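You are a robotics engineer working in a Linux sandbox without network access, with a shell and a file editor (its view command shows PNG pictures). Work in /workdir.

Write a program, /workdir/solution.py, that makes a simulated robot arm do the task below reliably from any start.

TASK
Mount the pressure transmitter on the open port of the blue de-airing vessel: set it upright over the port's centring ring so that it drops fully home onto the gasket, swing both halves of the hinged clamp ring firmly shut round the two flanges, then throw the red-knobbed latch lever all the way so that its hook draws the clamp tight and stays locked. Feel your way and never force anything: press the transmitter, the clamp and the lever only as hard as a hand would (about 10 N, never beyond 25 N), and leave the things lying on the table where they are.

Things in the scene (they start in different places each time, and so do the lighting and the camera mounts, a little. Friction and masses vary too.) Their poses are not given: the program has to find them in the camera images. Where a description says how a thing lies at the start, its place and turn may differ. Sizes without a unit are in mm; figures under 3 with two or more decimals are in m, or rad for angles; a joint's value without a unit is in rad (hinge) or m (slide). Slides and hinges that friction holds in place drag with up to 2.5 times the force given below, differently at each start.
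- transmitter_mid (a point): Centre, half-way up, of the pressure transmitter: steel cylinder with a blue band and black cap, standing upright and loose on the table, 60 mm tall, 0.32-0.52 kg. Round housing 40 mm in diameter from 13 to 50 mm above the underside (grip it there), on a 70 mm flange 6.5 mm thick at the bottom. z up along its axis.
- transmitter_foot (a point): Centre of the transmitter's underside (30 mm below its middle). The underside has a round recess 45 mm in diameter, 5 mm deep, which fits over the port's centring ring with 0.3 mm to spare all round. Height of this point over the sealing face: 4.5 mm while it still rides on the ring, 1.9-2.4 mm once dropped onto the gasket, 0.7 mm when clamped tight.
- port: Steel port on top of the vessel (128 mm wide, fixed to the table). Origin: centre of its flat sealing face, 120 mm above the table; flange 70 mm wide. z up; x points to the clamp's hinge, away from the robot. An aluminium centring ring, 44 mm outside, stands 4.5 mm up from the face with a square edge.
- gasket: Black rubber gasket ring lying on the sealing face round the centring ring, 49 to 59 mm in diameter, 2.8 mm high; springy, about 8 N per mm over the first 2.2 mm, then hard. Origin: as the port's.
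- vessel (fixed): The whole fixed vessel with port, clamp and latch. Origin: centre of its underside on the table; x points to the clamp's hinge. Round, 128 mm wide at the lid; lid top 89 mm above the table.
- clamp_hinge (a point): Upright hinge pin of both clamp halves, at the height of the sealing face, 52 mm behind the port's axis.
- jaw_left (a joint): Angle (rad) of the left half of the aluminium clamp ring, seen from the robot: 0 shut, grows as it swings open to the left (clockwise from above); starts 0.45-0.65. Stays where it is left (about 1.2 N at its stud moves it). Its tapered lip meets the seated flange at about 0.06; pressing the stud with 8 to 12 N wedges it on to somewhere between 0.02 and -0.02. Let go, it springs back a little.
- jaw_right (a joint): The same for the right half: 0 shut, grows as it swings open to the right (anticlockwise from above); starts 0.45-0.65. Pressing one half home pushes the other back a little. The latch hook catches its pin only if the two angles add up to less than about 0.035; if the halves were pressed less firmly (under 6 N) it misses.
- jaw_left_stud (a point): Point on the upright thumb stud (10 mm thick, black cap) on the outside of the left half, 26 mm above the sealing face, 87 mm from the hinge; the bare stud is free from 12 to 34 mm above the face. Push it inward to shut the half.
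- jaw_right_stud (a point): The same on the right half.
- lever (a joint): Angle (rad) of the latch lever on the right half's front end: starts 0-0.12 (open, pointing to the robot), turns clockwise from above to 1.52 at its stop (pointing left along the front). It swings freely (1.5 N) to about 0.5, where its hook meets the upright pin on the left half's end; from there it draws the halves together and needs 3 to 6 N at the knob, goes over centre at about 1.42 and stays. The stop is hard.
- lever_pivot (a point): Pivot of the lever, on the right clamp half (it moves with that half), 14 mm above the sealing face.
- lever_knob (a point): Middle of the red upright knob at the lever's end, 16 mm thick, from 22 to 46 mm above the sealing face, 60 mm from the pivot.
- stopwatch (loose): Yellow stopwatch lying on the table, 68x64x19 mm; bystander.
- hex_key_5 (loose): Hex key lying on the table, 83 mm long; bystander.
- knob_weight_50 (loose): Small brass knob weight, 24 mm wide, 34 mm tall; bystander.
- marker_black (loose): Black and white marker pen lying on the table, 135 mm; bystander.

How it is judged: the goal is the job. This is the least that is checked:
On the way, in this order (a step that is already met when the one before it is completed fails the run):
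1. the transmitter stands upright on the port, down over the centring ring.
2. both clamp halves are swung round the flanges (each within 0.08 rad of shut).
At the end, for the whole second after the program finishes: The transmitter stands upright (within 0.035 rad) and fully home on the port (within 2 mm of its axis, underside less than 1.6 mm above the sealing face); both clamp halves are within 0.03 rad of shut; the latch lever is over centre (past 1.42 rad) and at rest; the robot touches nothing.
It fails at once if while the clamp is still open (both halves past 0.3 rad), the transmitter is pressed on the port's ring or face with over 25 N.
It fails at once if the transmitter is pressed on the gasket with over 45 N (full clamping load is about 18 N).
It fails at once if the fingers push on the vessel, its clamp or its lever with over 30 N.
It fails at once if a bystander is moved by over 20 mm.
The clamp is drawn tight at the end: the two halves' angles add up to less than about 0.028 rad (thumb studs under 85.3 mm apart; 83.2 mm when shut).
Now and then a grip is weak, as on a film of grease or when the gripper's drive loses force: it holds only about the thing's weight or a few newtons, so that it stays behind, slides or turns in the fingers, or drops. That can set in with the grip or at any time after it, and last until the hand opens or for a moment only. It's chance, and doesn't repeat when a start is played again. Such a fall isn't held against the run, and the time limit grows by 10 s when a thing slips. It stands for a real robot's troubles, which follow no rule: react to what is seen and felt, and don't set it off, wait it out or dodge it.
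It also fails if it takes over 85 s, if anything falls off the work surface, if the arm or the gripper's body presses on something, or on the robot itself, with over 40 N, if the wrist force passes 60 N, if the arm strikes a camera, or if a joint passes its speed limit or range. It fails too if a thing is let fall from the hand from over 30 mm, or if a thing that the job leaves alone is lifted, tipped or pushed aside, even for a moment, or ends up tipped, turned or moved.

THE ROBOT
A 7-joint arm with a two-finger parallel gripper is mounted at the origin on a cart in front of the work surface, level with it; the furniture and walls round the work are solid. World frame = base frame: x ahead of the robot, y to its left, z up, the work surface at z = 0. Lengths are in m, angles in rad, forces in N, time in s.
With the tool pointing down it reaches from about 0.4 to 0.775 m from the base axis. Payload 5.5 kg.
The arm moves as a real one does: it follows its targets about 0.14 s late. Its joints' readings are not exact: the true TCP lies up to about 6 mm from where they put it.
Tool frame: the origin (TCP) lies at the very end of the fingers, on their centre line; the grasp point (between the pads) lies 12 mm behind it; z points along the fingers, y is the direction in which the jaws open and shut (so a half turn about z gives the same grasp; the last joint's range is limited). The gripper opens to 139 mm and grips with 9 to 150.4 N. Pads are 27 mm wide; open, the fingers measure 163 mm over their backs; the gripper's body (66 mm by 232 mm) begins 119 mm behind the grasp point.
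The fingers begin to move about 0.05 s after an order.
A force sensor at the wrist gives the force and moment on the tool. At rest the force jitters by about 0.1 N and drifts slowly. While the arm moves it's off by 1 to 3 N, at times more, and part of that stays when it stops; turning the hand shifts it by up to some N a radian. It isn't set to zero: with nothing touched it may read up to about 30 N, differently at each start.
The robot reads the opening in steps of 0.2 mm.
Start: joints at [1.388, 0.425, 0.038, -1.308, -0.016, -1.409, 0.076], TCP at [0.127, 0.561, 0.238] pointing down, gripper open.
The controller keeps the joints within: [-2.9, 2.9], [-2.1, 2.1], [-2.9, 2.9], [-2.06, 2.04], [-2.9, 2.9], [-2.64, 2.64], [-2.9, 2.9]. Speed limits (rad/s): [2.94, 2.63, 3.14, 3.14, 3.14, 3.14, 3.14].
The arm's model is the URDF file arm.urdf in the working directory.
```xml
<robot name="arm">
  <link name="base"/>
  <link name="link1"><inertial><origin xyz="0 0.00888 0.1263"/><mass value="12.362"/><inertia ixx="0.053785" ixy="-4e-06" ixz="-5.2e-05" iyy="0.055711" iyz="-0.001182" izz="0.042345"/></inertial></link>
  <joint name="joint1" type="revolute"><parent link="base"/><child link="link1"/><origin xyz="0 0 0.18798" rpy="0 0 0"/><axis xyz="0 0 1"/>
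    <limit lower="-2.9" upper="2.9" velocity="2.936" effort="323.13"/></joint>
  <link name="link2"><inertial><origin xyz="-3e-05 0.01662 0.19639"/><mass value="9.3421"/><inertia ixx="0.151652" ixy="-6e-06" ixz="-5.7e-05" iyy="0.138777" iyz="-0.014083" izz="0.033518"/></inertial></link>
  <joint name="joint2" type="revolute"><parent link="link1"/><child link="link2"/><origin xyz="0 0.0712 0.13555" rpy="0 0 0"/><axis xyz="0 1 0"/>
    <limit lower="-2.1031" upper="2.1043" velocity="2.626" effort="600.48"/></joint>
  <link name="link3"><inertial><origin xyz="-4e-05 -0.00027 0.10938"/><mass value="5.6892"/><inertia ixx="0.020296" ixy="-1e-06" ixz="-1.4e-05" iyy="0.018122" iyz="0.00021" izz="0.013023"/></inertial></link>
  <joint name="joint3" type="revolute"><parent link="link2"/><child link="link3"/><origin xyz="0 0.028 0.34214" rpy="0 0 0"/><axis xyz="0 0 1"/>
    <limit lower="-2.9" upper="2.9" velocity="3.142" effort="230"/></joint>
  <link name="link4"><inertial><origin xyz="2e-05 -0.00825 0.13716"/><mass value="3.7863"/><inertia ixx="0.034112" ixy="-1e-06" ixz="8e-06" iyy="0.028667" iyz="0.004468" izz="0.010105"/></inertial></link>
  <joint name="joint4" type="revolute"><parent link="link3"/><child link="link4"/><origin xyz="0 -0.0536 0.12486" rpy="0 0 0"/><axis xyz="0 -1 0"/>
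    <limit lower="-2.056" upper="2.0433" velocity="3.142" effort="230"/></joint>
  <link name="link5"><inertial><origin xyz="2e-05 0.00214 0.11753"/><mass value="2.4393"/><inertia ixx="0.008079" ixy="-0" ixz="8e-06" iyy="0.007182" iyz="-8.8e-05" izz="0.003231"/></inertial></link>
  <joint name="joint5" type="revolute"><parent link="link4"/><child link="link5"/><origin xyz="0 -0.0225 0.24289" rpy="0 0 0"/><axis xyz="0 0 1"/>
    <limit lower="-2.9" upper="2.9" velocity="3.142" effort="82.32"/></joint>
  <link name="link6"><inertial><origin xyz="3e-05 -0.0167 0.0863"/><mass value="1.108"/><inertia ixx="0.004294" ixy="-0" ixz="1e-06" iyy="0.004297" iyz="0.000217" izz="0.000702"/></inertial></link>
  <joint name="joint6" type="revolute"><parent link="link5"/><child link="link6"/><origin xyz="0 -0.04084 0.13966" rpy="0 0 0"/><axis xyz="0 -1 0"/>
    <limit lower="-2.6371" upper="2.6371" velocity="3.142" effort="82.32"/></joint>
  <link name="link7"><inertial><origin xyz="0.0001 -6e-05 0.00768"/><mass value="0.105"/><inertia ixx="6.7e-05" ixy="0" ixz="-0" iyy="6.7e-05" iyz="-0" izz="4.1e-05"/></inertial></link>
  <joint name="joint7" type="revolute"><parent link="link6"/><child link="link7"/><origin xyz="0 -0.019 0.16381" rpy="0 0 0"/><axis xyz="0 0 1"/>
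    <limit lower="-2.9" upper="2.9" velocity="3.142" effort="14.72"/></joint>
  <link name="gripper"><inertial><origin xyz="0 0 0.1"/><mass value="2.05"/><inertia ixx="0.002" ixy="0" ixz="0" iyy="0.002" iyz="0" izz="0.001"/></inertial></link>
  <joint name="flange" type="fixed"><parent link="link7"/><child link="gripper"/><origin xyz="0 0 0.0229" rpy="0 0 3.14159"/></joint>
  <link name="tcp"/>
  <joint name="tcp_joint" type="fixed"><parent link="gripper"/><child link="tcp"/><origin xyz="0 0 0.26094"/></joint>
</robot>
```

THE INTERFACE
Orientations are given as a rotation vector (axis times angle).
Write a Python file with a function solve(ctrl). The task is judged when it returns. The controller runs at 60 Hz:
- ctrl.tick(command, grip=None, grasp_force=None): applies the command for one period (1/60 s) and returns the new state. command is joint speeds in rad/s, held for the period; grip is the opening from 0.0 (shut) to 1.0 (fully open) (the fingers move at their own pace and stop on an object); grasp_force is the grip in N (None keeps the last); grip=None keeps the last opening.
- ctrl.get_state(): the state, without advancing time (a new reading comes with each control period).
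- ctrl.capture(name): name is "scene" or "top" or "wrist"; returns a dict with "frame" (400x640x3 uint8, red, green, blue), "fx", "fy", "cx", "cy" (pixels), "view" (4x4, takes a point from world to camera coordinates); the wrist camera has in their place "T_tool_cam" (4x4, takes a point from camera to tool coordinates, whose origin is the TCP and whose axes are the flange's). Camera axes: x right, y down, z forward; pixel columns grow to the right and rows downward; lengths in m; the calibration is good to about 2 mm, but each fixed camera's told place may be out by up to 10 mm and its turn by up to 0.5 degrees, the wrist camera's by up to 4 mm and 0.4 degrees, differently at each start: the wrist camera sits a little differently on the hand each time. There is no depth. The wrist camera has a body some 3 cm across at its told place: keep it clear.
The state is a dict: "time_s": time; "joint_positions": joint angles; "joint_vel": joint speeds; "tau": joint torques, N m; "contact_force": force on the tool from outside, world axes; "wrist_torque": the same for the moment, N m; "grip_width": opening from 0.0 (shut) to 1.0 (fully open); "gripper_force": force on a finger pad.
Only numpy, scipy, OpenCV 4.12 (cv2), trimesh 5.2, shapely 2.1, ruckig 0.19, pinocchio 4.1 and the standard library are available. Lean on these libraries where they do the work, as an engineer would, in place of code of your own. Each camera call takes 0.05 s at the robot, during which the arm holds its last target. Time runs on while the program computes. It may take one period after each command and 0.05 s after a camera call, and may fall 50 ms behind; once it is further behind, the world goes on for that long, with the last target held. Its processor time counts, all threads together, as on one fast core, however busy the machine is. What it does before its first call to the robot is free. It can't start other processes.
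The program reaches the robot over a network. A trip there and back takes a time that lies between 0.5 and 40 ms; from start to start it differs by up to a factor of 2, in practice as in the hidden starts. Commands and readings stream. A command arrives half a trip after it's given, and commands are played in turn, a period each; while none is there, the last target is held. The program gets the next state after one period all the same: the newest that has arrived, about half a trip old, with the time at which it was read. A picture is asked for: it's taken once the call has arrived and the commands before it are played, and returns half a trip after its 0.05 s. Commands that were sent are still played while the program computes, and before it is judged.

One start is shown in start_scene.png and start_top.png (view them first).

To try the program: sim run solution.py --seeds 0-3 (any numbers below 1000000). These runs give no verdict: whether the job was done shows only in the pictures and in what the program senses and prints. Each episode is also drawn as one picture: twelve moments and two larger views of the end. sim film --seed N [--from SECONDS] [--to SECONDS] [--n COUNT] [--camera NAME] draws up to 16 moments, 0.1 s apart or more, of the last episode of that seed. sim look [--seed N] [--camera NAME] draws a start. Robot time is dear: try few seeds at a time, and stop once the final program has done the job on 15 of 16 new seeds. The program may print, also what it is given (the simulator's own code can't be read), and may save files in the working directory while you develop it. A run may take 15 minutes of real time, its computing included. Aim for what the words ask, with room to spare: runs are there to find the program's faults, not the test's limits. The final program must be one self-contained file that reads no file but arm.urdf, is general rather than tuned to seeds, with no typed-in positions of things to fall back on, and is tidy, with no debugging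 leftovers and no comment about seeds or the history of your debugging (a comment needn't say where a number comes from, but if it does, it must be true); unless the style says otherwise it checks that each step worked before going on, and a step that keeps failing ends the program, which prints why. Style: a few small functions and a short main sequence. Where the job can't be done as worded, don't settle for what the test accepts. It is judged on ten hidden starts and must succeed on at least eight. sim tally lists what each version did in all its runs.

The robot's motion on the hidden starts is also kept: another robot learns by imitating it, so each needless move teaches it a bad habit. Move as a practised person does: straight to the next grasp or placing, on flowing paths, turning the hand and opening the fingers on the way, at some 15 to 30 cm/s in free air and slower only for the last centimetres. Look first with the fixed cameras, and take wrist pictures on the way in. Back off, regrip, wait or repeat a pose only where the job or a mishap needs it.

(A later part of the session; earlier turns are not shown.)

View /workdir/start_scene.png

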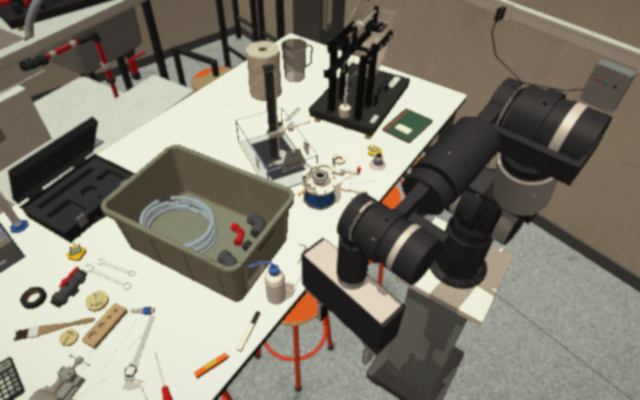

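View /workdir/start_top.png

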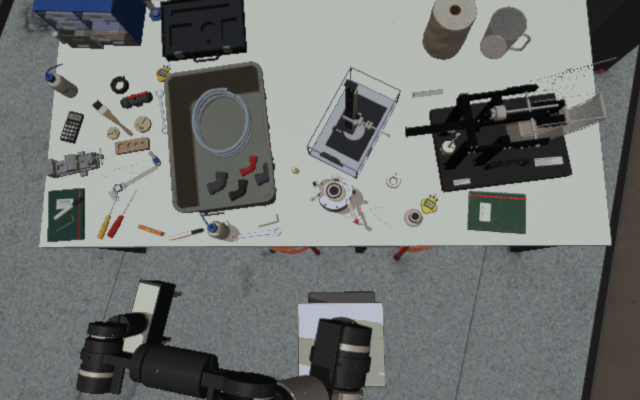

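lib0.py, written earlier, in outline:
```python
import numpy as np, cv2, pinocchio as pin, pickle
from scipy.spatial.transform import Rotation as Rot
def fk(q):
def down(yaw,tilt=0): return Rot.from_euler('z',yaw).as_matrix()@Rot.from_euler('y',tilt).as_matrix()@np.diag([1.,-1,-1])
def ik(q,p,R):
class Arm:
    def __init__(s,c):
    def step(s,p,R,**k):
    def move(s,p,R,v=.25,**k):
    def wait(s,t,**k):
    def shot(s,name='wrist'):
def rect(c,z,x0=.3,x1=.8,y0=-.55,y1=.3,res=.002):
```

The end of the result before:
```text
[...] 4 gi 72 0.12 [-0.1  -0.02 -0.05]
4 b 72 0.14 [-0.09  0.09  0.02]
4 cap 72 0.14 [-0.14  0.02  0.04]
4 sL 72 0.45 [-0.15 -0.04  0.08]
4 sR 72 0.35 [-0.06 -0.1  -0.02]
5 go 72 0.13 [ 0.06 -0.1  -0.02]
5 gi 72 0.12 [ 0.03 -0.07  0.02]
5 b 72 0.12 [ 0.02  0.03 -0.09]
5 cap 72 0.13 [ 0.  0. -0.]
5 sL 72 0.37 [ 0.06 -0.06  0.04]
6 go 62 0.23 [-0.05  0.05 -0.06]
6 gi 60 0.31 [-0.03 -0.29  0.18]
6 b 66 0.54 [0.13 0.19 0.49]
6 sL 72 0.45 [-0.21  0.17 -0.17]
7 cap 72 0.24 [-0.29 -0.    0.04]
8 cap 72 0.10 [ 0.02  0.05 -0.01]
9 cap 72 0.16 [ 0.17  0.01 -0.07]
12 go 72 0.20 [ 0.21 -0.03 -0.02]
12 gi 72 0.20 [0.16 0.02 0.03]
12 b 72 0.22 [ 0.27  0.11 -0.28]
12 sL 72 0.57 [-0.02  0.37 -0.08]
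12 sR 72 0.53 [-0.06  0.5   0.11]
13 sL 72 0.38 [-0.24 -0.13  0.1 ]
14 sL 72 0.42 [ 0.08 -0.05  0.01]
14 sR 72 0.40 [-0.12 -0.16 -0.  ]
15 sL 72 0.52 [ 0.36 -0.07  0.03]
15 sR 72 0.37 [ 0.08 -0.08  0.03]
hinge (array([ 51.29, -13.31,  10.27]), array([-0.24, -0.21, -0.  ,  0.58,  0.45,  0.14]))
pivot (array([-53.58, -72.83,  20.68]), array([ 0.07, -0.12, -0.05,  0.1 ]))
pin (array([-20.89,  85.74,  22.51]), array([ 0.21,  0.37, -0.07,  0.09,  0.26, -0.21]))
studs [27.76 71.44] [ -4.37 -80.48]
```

```bash
cd /workdir; python - <<'E'
from lib0 import *
s,l=pickle.load(open('d/p1.pkl','rb'));x=pickle.load(open('d/ba.pkl','rb'))
E=np.eye(4);E[:3,:3]=pin.exp3(x[3:6]);E[:3,3]=x[:3]
ims=[]
for i in (1,5):
  c=s[i];T=c['T_tool_cam']@E;K=10
  for sg,x0 in((-1,150),(1,365)):
    im=cv2.resize((255*(c['frame'][205:290,x0:x0+80]/255)**.6).astype('u1'),None,fx=K,fy=K,interpolation=cv2.INTER_CUBIC)
    for y in (.0695,.0815):
      P=np.array([[.0135,y*sg,-.045],[.0135,y*sg,0],[-.0135,y*sg,0],[-.0135,y*sg,-.045]])
      Q=(P-T[:3,3])@T[:3,:3];uv=Q[:,:2]/Q[:,2:]*c['fx']+[c['cx'],c['cy']]
      cv2.polylines(im,[((uv-[x0,205]+.5)*K).astype('i4')],True,(255,0,0))
    ims.append(im)
cv2.imwrite('pics/w.png',np.vstack([np.hstack(ims[i:i+2]) for i in range(0,4,2)])[...,::-1])
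E
```

View /workdir/pics/w.png

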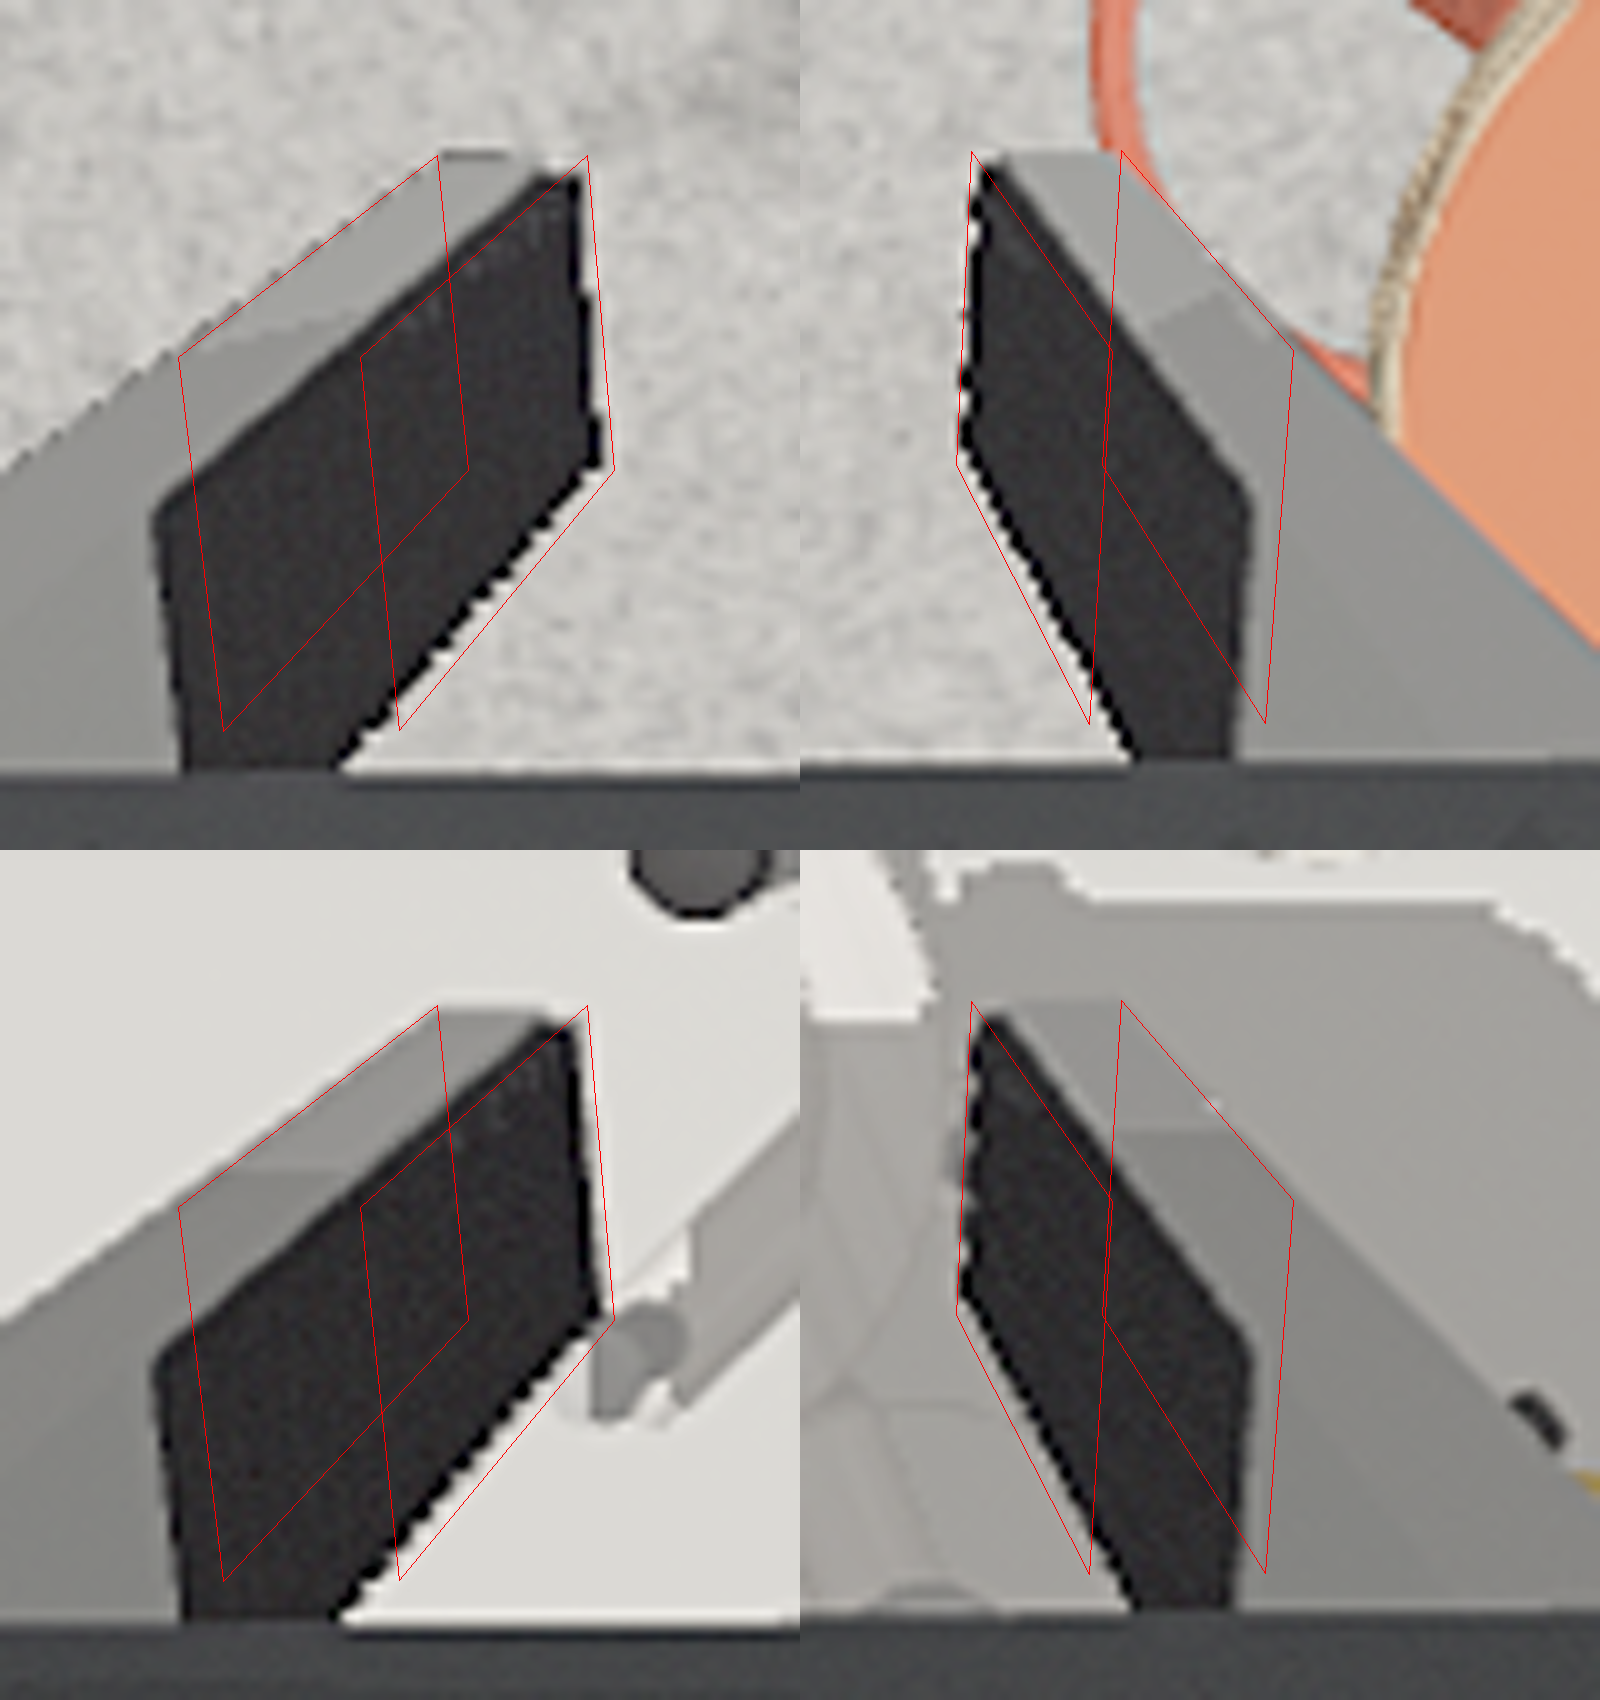

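```bash
cd /workdir; cat > pads.py <<'E'
from lib0 import *
import glob
from scipy.optimize import least_squares
from scipy.ndimage import map_coordinates
np.set_printoptions(precision=2,suppress=True,linewidth=200)
cs=[pickle.load(open(f,'rb'))['wrist'] for f in sorted(glob.glob('d/p0*'))]
def cam(c,x):
    E=np.eye(4);E[:3,:3]=pin.exp3(x[3:6]);E[:3,3]=x[:3];return c['T_tool_cam']@E
def proj(c,T,P):
    Q=(P-T[:3,3])@T[:3,:3];return Q[...,:2]/Q[...,2:]*c['fx']+[c['cx'],c['cy']]
def outl(g):
    hw,z0,yb,zl=g;P=[];N=[];yf=.0695
    for s in(-1,1):
        for a,b,n in[((-.009,yf,z0),(.009,yf,z0),(0,0,1)),((-hw,yf,-.006),(-hw,yf,-.035),(-1,0,0)),((hw,yb,-.006),(hw,yb,-.055),(1,0,0)),((.009,yb,zl),(-.002,yb,zl),(0,0,-1))]:
            p=np.linspace(a,b,12)*[1,s,1];P.append(p);N.append(np.cross(np.cross(p[-1]-p[0],n),p[-1]-p[0])*np.ones((12,1)))
    N=np.vstack(N);return np.vstack(P),N/np.linalg.norm(N,axis=1)[:,None]
def edges(c,T,P,N,w):
    g=np.log(c['frame'].astype('f4').mean(2)+10);uv=proj(c,T,P);n=proj(c,T,P+1e-3*N)-uv
    tg=np.repeat(np.diff(uv.reshape(-1,12,2),axis=1)[:,0],12,0);m=tg[:,::-1]*[1,-1];n=m*np.sign((m*n).sum(1))[:,None];n/=np.linalg.norm(n,axis=1)[:,None]
    g=c['frame'].astype('f4').mean(2)
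    t=np.arange(-w,w+.01,.25);S=uv[:,None]+t[None,:,None]*n[:,None];I=map_coordinates(g,[S[...,1],S[...,0]],order=1)
    G=np.maximum(np.diff(I,axis=1),0);tm=(t[1:]+t[:-1])/2
    k=cv2.GaussianBlur(np.diff(np.log(I+5),axis=1),(9,1),2).argmax(1);W=G*(abs(tm-tm[k][:,None])<1.5);o=(W*tm).sum(1)/(W.sum(1)+1e-6)
    return uv+o[:,None]*n,n,W.sum(1)>10
x=np.r_[.013,0,.072,-.066,np.zeros(72)];x0=x.copy();sig=np.r_[[.02]*4,([.002]*3+[.003]*3)*12]
for w in(8,7,5,3,2):
    P,N=outl(x[:4]);ob=[edges(c,cam(c,x[4+6*i:]),P,N,w) for i,c in enumerate(cs)]
    def res(x):
        P,_=outl(x[:4]);return np.concatenate([((proj(c,cam(c,x[4+6*i:]),P)-e)*n).sum(1)*ok for i,(c,(e,n,ok)) in enumerate(zip(cs,ob))]+[(x-x0)/sig*.5])
    x=least_squares(res,x,loss='soft_l1',f_scale=.3,x_scale=1e-3,max_nfev=15).x
print(x[:4]*1e3);print(x[4:].reshape(-1,6)*1e3);print(x[4:].reshape(-1,6).mean(0)*1e3);r=res(x)[:96*12].reshape(12,8,12);print(r.mean(2),r.std())
E
python pads.py
```

```text
[ 12.97  -3.26  70.51 -73.81]
[[-0.16  0.26  0.69  0.3  -1.09 -2.05]
 [-2.75  4.36 -0.65 -0.43  1.16 -2.61]
 [-1.52  2.97 -2.49  0.99  0.62  4.17]
 [-3.26 -0.95  0.66  0.75  4.71  2.91]
 [ 0.66 -0.22  0.35  0.76  2.86  2.98]
 [-2.94  1.32  1.38 -0.92 -1.1   0.53]
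 [-2.13 -1.03 -1.06  0.52 -0.84 -3.38]
 [-2.85  0.41  2.89  0.71  1.77  2.59]
 [-0.43  0.82  0.89  0.97  0.    3.62]
 [-2.21 -1.01 -1.98  0.94 -3.61  0.35]
 [ 0.61 -0.25 -2.29  0.13  3.3   3.72]
 [-1.87  1.24  1.8   1.16  2.7   2.41]]
[-1.57  0.66  0.02  0.49  0.87  1.27]
[[ 0.05 -0.01  0.04  0.02  0.07  0.13  0.21 -0.01]
 [ 0.03  0.14  0.08  0.04 -0.01  0.11  0.14 -0.05]
 [-0.07 -0.18 -0.   -0.02 -0.28 -0.07 -0.   -0.06]
 [ 0.11 -0.01  0.07  0.03  0.    0.07  0.08 -0.01]
 [ 0.06 -0.01  0.09  0.01 -0.08  0.01 -0.02 -0.01]
 [-0.14 -0.13 -0.06 -0.05 -0.2   0.09  0.1  -0.07]
 [ 0.01 -0.08 -0.    0.02  0.04  0.    0.02 -0.03]
 [ 0.1  -0.13 -0.01  0.03 -0.1   0.04 -0.07 -0.04]
 [ 0.05  0.05  0.13  0.    0.02  0.03  0.02  0.02]
 [-0.02  0.01  0.09 -0.01  0.02 -0.08 -0.08  0.01]
 [ 0.1   0.03  0.08  0.04 -0.1   0.24  0.19 -0.02]
 [ 0.12 -0.01  0.07  0.04 -0.06  0.2   0.2  -0.03]] 0.29842725493912053
```

```bash
cd /workdir; cat > solution.py <<'E'
"""Mount the pressure transmitter on the vessel's port, shut the clamp and latch it.

A hand pose is (x, y, z, yaw, lean): at yaw 0 the jaws open along y, and a positive
lean tips the top of the hand towards the robot. Lengths are in m.
"""
from collections import deque

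import cv2
import numpy as np
import pinocchio as pin
import ruckig
from scipy.optimize import least_squares
from shapely.geometry import LineString, Point

cv2.setNumThreads(1)
DT = 1 / 60
UP = np.array([0.0, 0.0, 1.0])
MAX_OPENING = 0.139
TRIES = 4

# The clamp, in the port's frame.
FACE_HEIGHT = 0.120
GASKET_TOP, GASKET_RADIUS = 0.0028, 0.0295
HINGE = np.array([0.052, 0.0, 0.0])
STUD_ARM, STUD_SHUT, STUD_TOP = 0.087, 0.4986, 0.038    # STUD_SHUT: bearing from the hinge
LEVER_PIVOT = np.array([-0.067, -0.016, 0.0])
LEVER_ARM, KNOB_RADIUS, KNOB_TOP = 0.060, 0.008, 0.046
OVER_CENTRE, LEVER_STOP = 1.42, 1.52

# Looks from above: (outer radius, brightness) of concentric rings.
PORT_RINGS = [(0.018, 0), (0.0245, 1), (0.0295, 0), (0.035, 1)]
CAP_RINGS = [(0.0138, 0), (0.020, 1)]
STUD_RINGS = [(0.006, 0), (0.010, 1)]
# Black edges: (radius, bottom, top, +1 if the black lies inside and -1 if outside).
PORT_EDGES = [(0.0294, 0.0, 0.0024, 1), (0.0246, 0.0, 0.0024, -1), (0.0177, 0.003, 0.003, 1)]
CAP_EDGES = [(0.0138, 0.0505, 0.053, 1)]
STUD_EDGES = [(0.006, 0.035, 0.039, 1)]
CAP_HEIGHT = 0.052

GRIP_HEIGHT = 0.019      # fingertips above the transmitter's underside
CARRY_HEIGHT = 0.215     # fingertips above the table, clear of the clamp
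TIP = 0.08               # tilt with which the recess is hooked over the centring ring


class Failed(Exception):
    """A step did not work and cannot be put right."""


class Slipped(Exception):
    """The transmitter is no longer held as it was gripped."""


def turn(yaw):
    return pin.rpy.rpyToMatrix(0.0, 0.0, yaw)


def rotation(yaw, lean):
    return pin.rpy.rpyToMatrix(np.pi, -lean, yaw)


def pose(position, yaw, lean):
    return np.r_[position, yaw, lean]


# ---------------------------------------------------------------- motion

class Arm:
    """Moves the hand in overlapping strokes, so that its path flows round corners."""

    def __init__(self, ctrl):
        self.ctrl = ctrl
        self.model = pin.buildModelFromUrdf("arm.urdf")
        self.data = self.model.createData()
        self.tcp = self.model.getFrameId("tcp")
        self.state = ctrl.get_state()
        self.q = np.array(self.state["joint_positions"])
        hand = self.hand()
        self.goal = pose(hand.translation, np.arctan2(*hand.rotation[1::-1, 0]), 0.0)
        self.strokes = []
        self.forces = deque([self.state["contact_force"]], maxlen=8)
        self.tare()
        self.opening, self.grip_force, self.holding = MAX_OPENING, 20.0, False
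        self.camera_shift = np.zeros(3)

    def hand(self, q=None):
        q = np.array(self.state["joint_positions"]) if q is None else q
        pin.framesForwardKinematics(self.model, self.data, q)
        return self.data.oMf[self.tcp].copy()

    def width(self):
        return self.state["grip_width"] * MAX_OPENING

    def tare(self):
        self.zero = np.mean(self.forces, axis=0)

    def force(self):
        return np.mean(list(self.forces)[-2:], axis=0) - self.zero

    def joints_for(self, target):
        q, mobility = self.q.copy(), np.array([1, 1, 0.05, 1, 1, 1, 1])
        for _ in range(2):
            hand = self.hand(q)
            error = np.r_[target[:3] - hand.translation,
                          pin.log3(rotation(*target[3:]) @ hand.rotation.T)]
            jac = pin.computeFrameJacobian(self.model, self.data, q, self.tcp,
                                           pin.LOCAL_WORLD_ALIGNED)
            q += mobility * (jac.T @ np.linalg.solve(jac * mobility @ jac.T, error))
        return q

    def tick(self, velocity=(0, 0, 0)):
        """One period of the running strokes, with `velocity` added on top."""
        self.goal[:3] += np.multiply(velocity, DT)
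        q = self.joints_for(self.goal + sum(stroke.popleft() for stroke in self.strokes))
        self.strokes = [stroke for stroke in self.strokes if stroke]
        self.state = self.ctrl.tick((q - self.q) / DT, self.opening / MAX_OPENING,
                                    self.grip_force)
        self.q = q
        self.forces.append(self.state["contact_force"])
        if self.holding and self.width() < 0.036:
            raise Slipped("it slid out of the fingers")

    def start(self, path, speed, accel=0.7):
        """Begin a stroke along path(0..1), which starts at the present goal."""
        points = np.array([path(s) for s in np.linspace(0, 1, 9)])
        steps = np.diff(points, axis=0)
        length = max(np.linalg.norm(steps[:, :3], axis=1).sum(), 1e-4,
                     np.abs(steps[:, 3:]).sum(axis=0).max() * 0.06)
        limits, profile = ruckig.InputParameter(1), ruckig.Trajectory(1)
        limits.target_position, limits.max_velocity = [length], [speed]
        limits.max_acceleration, limits.max_jerk = [accel], [6 * accel]
        ruckig.Ruckig(1).calculate(limits, profile)
        times = np.arange(DT, profile.duration + DT, DT)
        self.strokes.append(deque(path(profile.at_time(t)[0][0] / length) - points[-1]
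                                  for t in times))
        self.goal = points[-1]

    def left(self):
        """Seconds until all strokes have ended."""
        return max(map(len, self.strokes), default=0) * DT

    def move(self, goal, speed, overlap=0.0, accel=0.7):
        """Go straight to `goal`, returning `overlap` seconds before getting there."""
        here = self.goal.copy()
        self.start(lambda s: here + s * (goal - here), speed, accel)
        while self.left() > overlap:
            self.tick()

    def halt(self):
        self.goal = self.goal + sum(stroke[0] for stroke in self.strokes)
        self.strokes = []

    def run(self, seconds, velocity=lambda: (0, 0, 0), until=lambda: False):
        """Follow a velocity law; True if `until` came about in time."""
        for _ in range(round(seconds / DT)):
            if until():
                return True
            self.tick(velocity())
        return False

    def look(self):
        shot = self.ctrl.capture("wrist")
        self.state = self.ctrl.get_state()
        hand = self.hand()
        mount = np.array(shot["T_tool_cam"])
        mount[:3, 3] += self.camera_shift
        return View(shot, hand.homogeneous @ mount, hand)


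# ---------------------------------------------------------------- vision

class View:
    """A picture together with the camera's pose (and the hand's, for the wrist camera)."""

    def __init__(self, shot, camera=None, hand=None):
        self.camera = np.linalg.inv(shot["view"]) if camera is None else camera
        self.hand, self.eye = hand, self.camera[:3, 3]
        self.focal = np.array([shot["fx"], shot["fy"]])
        self.centre = np.array([shot["cx"], shot["cy"]])
        red, green, blue = cv2.split(shot["frame"].astype(np.float32))
        self.light = cv2.max(red, cv2.max(green, blue))
        self.redness = (red - cv2.max(green, blue)) / (red + 20) - np.abs(green - blue) / (red + 20)

    def project(self, points):
        local = (points - self.eye) @ self.camera[:3, :3]
        return local[..., :2] / local[..., 2:] * self.focal + self.centre

    def sample(self, image, pixels):
        return cv2.remap(image, pixels.astype(np.float32), None, cv2.INTER_LINEAR,
                         borderMode=cv2.BORDER_REPLICATE)

    def plan(self, image, centre, reach, step):
        """The picture laid flat on the level square round `centre`, and its grid."""
        ticks = np.arange(-round(reach / step), round(reach / step) + 1) * step
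        grid = centre + np.stack(np.meshgrid(ticks, ticks, [0.0], indexing="ij"), -1)[:, :, 0]
        return self.sample(image, self.project(grid)), grid


def ring_scores(view, rings, centre, reach, step):
    """How well concentric rings fit at each place within `reach` of `centre`."""
    n = int(rings[-1][0] / step)
    radius = np.hypot(*np.mgrid[-n:n + 1, -n:n + 1]) * step
    inside = radius <= rings[-1][0]
    pattern = np.select([radius < r for r, _ in rings], [v for _, v in rings], 1.0)
    pattern = (pattern - pattern[inside].mean()) * inside
    image, grid = view.plan(view.light, centre, reach + n * step, step)
    image = np.log(image + 10)
    mean, square, match = (cv2.filter2D(a, -1, k) for a, k in (
        (image, inside / inside.sum()), (image ** 2, inside / inside.sum()),
        (image, pattern / inside.sum() / pattern[inside].std())))
    score = match / np.sqrt(np.maximum(square - mean ** 2, 0) + 0.2 ** 2)
    return score[n:-n, n:-n], grid[n:-n, n:-n]


def find_rings(view, rings, centre, reach, step=0.002, allowed=lambda grid: True):
    score, grid = ring_scores(view, rings, centre, reach, step)
    score = score * allowed(grid)
    best = np.unravel_index(score.argmax(), score.shape)
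    return grid[best] if score[best] > 0.55 else None


def fit_outline(view, points, outward, searches, height_doubt):
    """The shift that lays an outline on the picture's dark-to-light edges, or None."""
    shift = np.zeros(3)
    for search in searches:
        pixels = view.project(points + shift)
        along = view.project(points + shift + 1e-4 * outward[1]) - pixels
        normal = along[:, ::-1] * [1, -1] / np.linalg.norm(along, axis=1, keepdims=True)
        out = view.project(points + shift + 1e-4 * outward[0]) - pixels
        normal *= np.sign((normal * out).sum(axis=1, keepdims=True))
        offsets = np.arange(-search, search + 0.1, 0.25)
        profile = view.sample(view.light, pixels[:, None] + offsets[:, None] * normal[:, None])
        offsets = offsets[1:] - 0.125
        peak = cv2.GaussianBlur(np.diff(np.log(profile + 10)), (9, 1), 2).argmax(axis=1)
        rise = np.diff(profile).clip(0) * (np.abs(offsets - offsets[peak, None]) < 1.4)
        seen = rise.sum(axis=1) > 10
        edge = pixels + normal * (rise @ offsets / (rise.sum(axis=1) + 1e-6))[:, None]

        def misses(s):
            return ((view.project(points + s) - edge) * normal).sum(axis=1)

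        shift = least_squares(lambda s: np.r_[misses(s)[seen], s[2] / height_doubt], shift,
                              loss="soft_l1", f_scale=0.3, x_scale=1e-3, max_nfev=4).x
    return shift if np.mean(seen & (np.abs(misses(shift)) < 0.8)) > 0.6 else None


def fit_round(view, edges, guess, height_doubt=0.002):
    """Origin of an upright round thing near `guess`, from its black edges, or None."""
    angle = np.linspace(0, 2 * np.pi, 48, endpoint=False)
    spokes = np.c_[np.cos(angle), np.sin(angle), 0 * angle]
    points, outward = [], []
    for radius, bottom, top, side in edges:
        rim = guess + radius * spokes
        wall_seen = side * ((view.eye - rim) * spokes).sum(axis=1) > 0
        points.append(rim + np.outer(np.where(wall_seen, bottom, top), UP))
        outward.append([side * spokes, np.cross(UP, spokes)])
    shift = fit_outline(view, np.vstack(points), np.hstack(outward), (4, 2.5), height_doubt)
    return None if shift is None else guess + shift


def locate(view, rings, edges, guess, height, reach, height_doubt=0.002):
    """Search for a round thing whose rings lie `height` above its origin, then fit it."""
    found = find_rings(view, rings, guess + height * UP, reach)
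    return None if found is None else fit_round(view, edges, found - height * UP, height_doubt)


def calibrate_camera(arm):
    """Correct the wrist camera's place on the hand by the open fingers' black pads."""
    view = arm.look()
    sides = [((-9, 69.5, -3), (9, 69.5, -3), (0, 0, 1)),
             ((-13, 69.5, -6), (-13, 69.5, -35), (-1, 0, 0)),
             ((13, 70.5, -6), (13, 70.5, -55), (1, 0, 0)),
             ((9, 70.5, -74), (-2, 70.5, -74), (0, 0, -1))]
    points, out, along = (np.vstack(part) for part in zip(*(
        (np.linspace(a, b, 12) * mirror / 1000, [n] * 12, [np.sign(np.subtract(b, a))] * 12)
        for mirror in ([1, 1, 1], [1, -1, 1]) for a, b, n in sides)))
    axes = view.hand.rotation.T
    shift = fit_outline(view, points @ axes + view.hand.translation, [out @ axes, along @ axes],
                        (9, 6, 3, 2), 0.004)
    if shift is None:
        raise Failed("the wrist camera does not show the finger pads")
    arm.camera_shift -= axes @ shift


def find_knob(view, centre, reach, step):
    """Middle of the red patch near `centre`, or None."""
    redness, grid = view.plan(view.redness, centre, reach, step)
    size = 2 * round(KNOB_RADIUS / step) + 1
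    patch = cv2.blur(redness, (size, size))
    peak = grid[np.unravel_index(patch.argmax(), patch.shape)]
    red = (redness > 0.25) & (np.linalg.norm(grid - peak, axis=-1) < 0.025)
    return grid[red].mean(axis=0) if red.any() else None


def stud_place(side, angle):
    """Where the left (side 1) or right (-1) stud stands at a jaw angle, in the port's frame."""
    bearing = STUD_SHUT + np.asarray(angle)
    return HINGE + STUD_ARM * np.stack([-np.cos(bearing), side * np.sin(bearing), 0 * bearing], -1)


def find_yaw(view, port):
    """The vessel's yaw, from the two thumb studs of the open clamp."""
    reach, step = 0.09, 0.0015
    score, _ = ring_scores(view, STUD_RINGS, port + STUD_TOP * UP, reach, step)
    yaws, angles = np.arange(-0.7, 0.7, 0.015), np.arange(0.38, 0.72, 0.015)
    turns = np.array([turn(yaw) for yaw in yaws])
    places = np.einsum("yij,saj->syai", turns, [stud_place(side, angles) for side in (1, -1)])
    cells = np.round((places + reach) / step).astype(int)
    scores = score[cells[..., 0], cells[..., 1]]
    best = scores.max(axis=2).sum(axis=0).argmax()
    studs = [fit_round(view, STUD_EDGES, port + places[i, best, scores[i, best].argmax()], 1e-4)
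             for i in (0, 1)]
    if any(stud is None for stud in studs):
        raise Failed("the clamp's thumb studs are not to be seen")
    return least_squares(lambda yaw: [np.linalg.norm(port + turn(yaw[0]) @ HINGE - stud) - STUD_ARM
                                      for stud in studs], [yaws[best]], x_scale=0.01).x[0]


def survey(ctrl):
    """Rough places of the port, the lever's knob and the transmitter, from the top camera."""
    view = View(ctrl.capture("top"))

    def in_reach(grid):
        radius = np.hypot(grid[..., 0], grid[..., 1])
        return (radius > 0.4) & (radius < 0.775)

    ahead = np.array([0.55, 0.0, 0.0])
    port = find_rings(view, PORT_RINGS, ahead + FACE_HEIGHT * UP, 0.4, 0.0025, in_reach)
    if port is None:
        raise Failed("the port is not to be seen")
    knob = find_knob(view, port + [-0.07, -0.1, KNOB_TOP], 0.08, 0.002)
    cap = find_rings(view, [(0.0138, 0), (0.034, 1)], ahead + CAP_HEIGHT * UP, 0.55, 0.0025,
                     lambda grid: in_reach(grid)
                     & (np.linalg.norm((grid - port)[..., :2], axis=-1) > 0.11))
    if knob is None or cap is None:
        raise Failed("the lever's knob or the transmitter is not to be seen")
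    return port, knob, cap - CAP_HEIGHT * UP


# ---------------------------------------------------------------- the job

def lean_for(place):
    """Far out, the hand leans towards the robot, away from the tall gear behind the work."""
    return np.interp(np.hypot(*place[:2]), [0.52, 0.64], [0.0, 0.2])


def grasp_yaw(foot, port, knob):
    """The yaw nearest to facing outward at which the gripper's body stays off the clamp."""
    clamp = Point(port[:2]).buffer(0.088).union(LineString([port[:2], knob[:2]]).buffer(0.012))
    bearing, back = np.arctan2(foot[1], foot[0]), 0.135 * np.sin(lean_for(foot))

    def room(yaw):
        ends = [(foot + turn(yaw) @ [-back, y, 0])[:2] for y in (-0.116, 0.116)]
        return min(LineString(ends).buffer(0.033, cap_style="flat").distance(clamp), 0.012)

    return max(bearing + np.linspace(-0.9, 0.9, 37),
               key=lambda yaw: room(yaw) - 0.002 * abs(yaw - bearing))


def pick(arm, foot, port, knob):
    """Grip the transmitter by its housing; returns its underside's centre in the tool frame."""
    yaw, lean = grasp_yaw(foot, port, knob), lean_for(foot)
    arm.opening, arm.grip_force = 0.068, 60.0
    arm.move(pose(np.r_[foot[:2], max(CARRY_HEIGHT, arm.goal[2])], yaw, lean), 0.3, overlap=0.55)
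    arm.move(pose(np.r_[foot[:2], 0.075], yaw, lean), 0.22, overlap=0.05)
    foot = locate(arm.look(), CAP_RINGS, CAP_EDGES, foot, CAP_HEIGHT, 0.035, 0.0005)
    if foot is None:
        raise Failed("the transmitter is not to be seen under the hand")
    arm.move(pose(np.r_[foot[:2], arm.goal[2]], yaw, lean), 0.1, overlap=0.3)
    arm.move(pose(np.r_[foot[:2], GRIP_HEIGHT], yaw, lean), 0.1)
    arm.opening = 0.0
    arm.run(1.2, until=lambda: arm.state["gripper_force"] > 45)
    arm.run(0.1)
    arm.holding = True
    hand = arm.hand()
    return hand.actInv(np.r_[foot[:2], 0.0])


def carry(arm, held, port):
    """Bring the transmitter up to the port and measure both in one wrist picture."""
    lean = arm.goal[4]
    arm.move(pose(np.r_[arm.goal[:2], CARRY_HEIGHT], *arm.goal[3:]), 0.25, overlap=0.5)
    arm.move(pose(np.r_[port[0] - 0.07, port[1], CARRY_HEIGHT - 0.015], 0.0, lean), 0.28)
    arm.run(0.15)
    view = arm.look()
    foot = locate(view, CAP_RINGS, CAP_EDGES, view.hand.act(held), CAP_HEIGHT, 0.015)
    if foot is None:
        raise Slipped("it is not to be seen in the fingers")
    port = locate(view, PORT_RINGS, PORT_EDGES, port, GASKET_TOP, 0.03, 0.005)
    if port is None:
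        raise Failed("the port is not to be seen from the hand")
    print("held", held * 1e3, view.hand.actInv(foot) * 1e3, "port", port * 1e3)
    return view.hand.actInv(foot), port, find_yaw(view, port)


def seat(arm, held, port, yaw, lean):
    """Set the near edge on the gasket, slide on until the recess catches the ring, and level."""
    axes = turn(yaw)

    def hand_at(short, above, tip):
        edge = port + axes @ [-GASKET_RADIUS - short, 0, GASKET_TOP + above]
        foot = edge + axes @ [GASKET_RADIUS * np.cos(tip), 0, GASKET_RADIUS * np.sin(tip)]
        return pose(foot - rotation(yaw, lean + tip) @ held, yaw, lean + tip)

    def press(forward, down, speed):
        """Give way sideways and keep the given push, in the port's frame."""
        error = arm.force() @ axes + [forward, 0, -down]
        return axes @ np.clip(error * [0.001, 0.001, 0.0005], -speed, speed)

    def rise():
        return arm.hand().act(held)[2] - port[2]

    touch = hand_at(0.0025, 0.003, TIP)
    arm.move(hand_at(0.0025, 0.025, TIP), 0.15, overlap=0.3)
    arm.move(touch, 0.06)

    def sink():
        return np.r_[3 * (touch - pose(arm.hand().translation, 0, 0))[:2], -0.005]

    arm.run(0.3, sink)
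    arm.tare()
    if not arm.run(2.5, sink, lambda: arm.force()[2] > 1.5):
        return False
    gasket = rise() - GASKET_RADIUS * np.sin(TIP)
    print("touch", arm.state["time_s"], gasket * 1e3)
    caught = arm.run(2.5, lambda: press(7, 2, 0.004), lambda: arm.force() @ axes[:, 0] < -5)
    print("caught", arm.state["time_s"], caught, (arm.hand().act(held) - port) @ axes * 1e3)
    offset = arm.goal - hand_at(0, 0, TIP)
    arm.start(lambda s: offset + hand_at(0, 0, TIP * (1 - s)), 0.006, 0.03)
    arm.run(arm.left(), lambda: press(3, 3, 0.003))
    arm.run(1.5, lambda: press(0, 9, 0.003), lambda: arm.force()[2] > 7)
    print("level", arm.state["time_s"], (arm.hand().act(held) - port) @ axes * 1e3, arm.force())
    return rise() < gasket + 0.0003


def shut_clamp(arm, port, yaw):
    """Draw both studs in from behind with the open fingers, then pinch them home."""
    axes = turn(yaw)

    def hand_at(x):
        return pose(port + axes @ [x, 0, 0.021], yaw, 0.1)

    arm.holding, arm.opening = False, 0.085
    arm.run(0.6, until=lambda: arm.width() > 0.046)
    arm.move(hand_at(0.046), 0.12, overlap=0.05)
    arm.opening = MAX_OPENING
    arm.run(0.8, until=lambda: arm.width() > 0.134)
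    arm.tare()
    print("draw", arm.state["time_s"])
    arm.move(hand_at(-0.010), 0.06)
    arm.grip_force = 11.0
    print("pinch", arm.state["time_s"])
    arm.start(lambda s: hand_at(-0.010 - 0.016 * s), 0.02)
    while arm.left():
        arm.opening = max(arm.opening - 0.04 * DT, 0.1)
        arm.tick()
    for _ in range(70):
        arm.opening = max(arm.opening - 0.02 * DT, 0.08)
        arm.tick(axes @ np.clip((arm.force() @ axes - [3, 0, 0]) * [0.001, 0.001, 0], -0.005, 0.005))
    print("shut", arm.state["time_s"], arm.width())


def throw_lever(arm, port, yaw):
    """Take the knob between the fingers and swing it round to its stop."""
    axes, gap = turn(yaw), 0.028

    def hand_at(angle, above=0.032):
        radial, push = np.array([[-np.cos(angle), np.sin(angle), 0], [np.sin(angle), np.cos(angle), 0]])
        place = LEVER_PIVOT + LEVER_ARM * radial + (gap / 2 - KNOB_RADIUS) * push + above * UP
        return pose(port + axes @ place, yaw - angle, 0.0)

    arm.opening, arm.grip_force = 0.104, 9.0
    arm.run(0.6, until=lambda: arm.width() > 0.100)
    arm.move(pose(port + axes @ [-0.065, 0, 0.032], yaw, 0.0), 0.12, overlap=0.15)
    arm.opening = 0.05
    arm.move(hand_at(0.0), 0.12, overlap=0.1)
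    arm.opening = gap
    print("swing", arm.state["time_s"])
    arm.start(lambda s: hand_at(1.42 * s), 0.045, 0.1)
    arm.run(arm.left() + 0.2)
    arm.tare()
    push = axes @ [1, 0, 0]
    print("creep", arm.state["time_s"])
    stopped = arm.run(2.5, lambda: 0.005 * push, lambda: arm.force() @ push < -4)
    print("stop", arm.state["time_s"], stopped, (arm.hand().translation - port) @ axes * 1e3)
    arm.move(arm.goal + pose(-0.004 * push, 0, 0), 0.05, overlap=0.1)
    arm.move(arm.goal + pose(0.07 * UP, 0, 0), 0.15, overlap=0.3)
    arm.opening = 0.1
    arm.run(0.7)
    arm.look()


def solve(ctrl):
    arm = Arm(ctrl)
    try:
        port, knob, foot = survey(ctrl)
        calibrate_camera(arm)
        held = pick(arm, foot, port, knob)
        lean = arm.goal[4]
        held, port, yaw = carry(arm, held, port)
        print("yaw", yaw)
        if not seat(arm, held, port, yaw, lean):
            raise Failed("not seated")
        shut_clamp(arm, port, yaw)
        throw_lever(arm, port, yaw)
    except (Failed, Slipped) as why:
        print("Stopped:", why)
E
cat > dev.py <<'E'
import pickle, numpy as np
np.set_printoptions(precision=2,suppress=True,linewidth=200)
exec(open('/workdir/solution.py').read())
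_solve=solve
class Rec:
    def __init__(s,c): s.c=c;s.log=[];s.shots=[]
    def get_state(s): return s.c.get_state()
    def tick(s,v,g=None,f=None):
        st=s.c.tick(v,g,f);s.log.append((st,np.array(v),g));return st
    def capture(s,n):
        b=s.c.get_state();c=s.c.capture(n);s.shots.append(dict(c,name=n,before=b,s=s.c.get_state()));return c
def solve(ctrl):
    r=Rec(ctrl)
    try:_solve(r)
    finally:
        k=int(abs(r.shots[0]['view'][0,3])*1e6);print('key',k)
        pickle.dump((r.shots,r.log),open(f'/workdir/d/r_{k}.pkl','wb'))
E
cat > off.py <<'E'
from solution import *
import pickle,glob,time
np.set_printoptions(precision=2,suppress=True,linewidth=200)
class Fake:
    def __init__(s,d):s.d=d
    def get_state(s):return s.d['s']
    def capture(s,n):return s.d[n]
for f in sorted(glob.glob('d/p0*')):
    c=Fake(pickle.load(open(f,'rb')));t=time.process_time();a=Arm(c);P,K,X=survey(c);t1=time.process_time();calibrate_camera(a);t2=time.process_time();y=grasp_yaw(X,P,K)
    print(P*1e3,K*1e3,X*1e3,a.camera_shift*1e3,'%.2f %.2f'%(np.arctan2(X[1],X[0]),y),'%.3f %.3f %.3f'%(t1-t,t2-t1,time.process_time()-t2))
s,l=pickle.load(open('d/p1.pkl','rb'))
c=Fake(dict(s=s[1]['s'],wrist=s[1]));a=Arm(c);calibrate_camera(a)
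for i in (3,4,5,7,8,9,12):
    c.d=dict(s=s[i]['s'],wrist=s[i]);t=time.process_time();v=a.look()
    if i in(7,8,9):print(locate(v,CAP_RINGS,CAP_EDGES,np.array([.6,-.32,0]),CAP_HEIGHT,.035,.0005)*1e3,time.process_time()-t)
    else:
        p=locate(v,PORT_RINGS,PORT_EDGES,np.array([.58,-.06,.12]),GASKET_TOP,.03,.005);print(p*1e3,find_yaw(v,p) if i!=5 else 0,time.process_time()-t)
E
python off.py
```

```text
[530.   -7.5 120. ] [ 455.91 -134.14  166.  ] [ 450. -355.    0.] [-0.43 -0.32  0.48] -0.67 -0.67 0.686 0.022 0.007
[500.  -22.5 120. ] [ 408.92 -139.29  166.  ] [ 415.  -372.5    0. ] [-4.3  -2.37 -1.75] -0.73 -0.73 0.548 0.021 0.006
[567.5 -25.  120. ] [ 455.37 -115.89  166.  ] [ 502.5 -320.     0. ] [-1.97 -1.59 -3.01] -0.57 -0.57 0.532 0.022 0.006
[575.  -67.5 120. ] [ 464.37 -167.07  166.  ] [ 595.  -327.5    0. ] [ 0.98 -2.34  0.99] -0.50 -0.50 0.538 0.022 0.006
[560.  117.5 120. ] [483.78  -1.11 166.  ] [ 452.5 -240.     0. ] [0.38 1.16 0.52] -0.49 -0.49 0.538 0.021 0.006
[587.5 -62.5 120. ] [ 511.88 -184.21  166.  ] [ 460. -275.    0.] [-1.77 -3.22  0.84] -0.54 -1.14 0.406 0.015 0.004
[492.5 -95.  120. ] [ 348.9  -223.26  166.  ] [ 610.  -302.5    0. ] [ 1.26 -2.17 -0.92] -0.46 -0.46 0.371 0.015 0.004
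[567.5 -60.  120. ] [ 465.5 -159.   166. ] [ 430. -430.    0.] [-0.88 -2.58  2.77] -0.79 -0.79 0.384 0.015 0.004
[515.  -82.5 120. ] [ 410.7  -183.37  166.  ] [ 475. -345.    0.] [-0.66 -0.6   0.76] -0.63 -0.63 0.387 0.014 0.004
[530.  15. 120.] [419.18 -79.45 166.  ] [ 440. -260.    0.] [ 1.69 -3.07 -1.78] -0.53 -0.53 0.385 0.018 0.005
[577.5 -70.  120. ] [ 475.99 -178.    166.  ] [ 432.5 -270.     0. ] [ 0.95  1.18 -2.09] -0.56 -1.06 0.372 0.014 0.003
[527.5 -87.5 120. ] [ 433.54 -193.74  166.  ] [ 467.5 -387.5    0. ] [-1.33 -1.38  1.57] -0.69 -0.69 0.339 0.015 0.004
[569.53 -70.49 120.61] -0.24853354138994885 0.052027663999999696
[569.41 -70.53 120.96] -0.2485841862489714 0.06685127700000049
[569.22 -70.47 121.25] 0 0.0305210529999993
[ 591.41 -330.03   -0.01] 0.01797269000000057
[ 590.93 -329.57    0.01] 0.018462888000000177
[ 590.75 -329.45    0.12] 0.018505621000000083
[569.24 -70.19 122.38] -0.24842200542731682 0.05205494399999999
```

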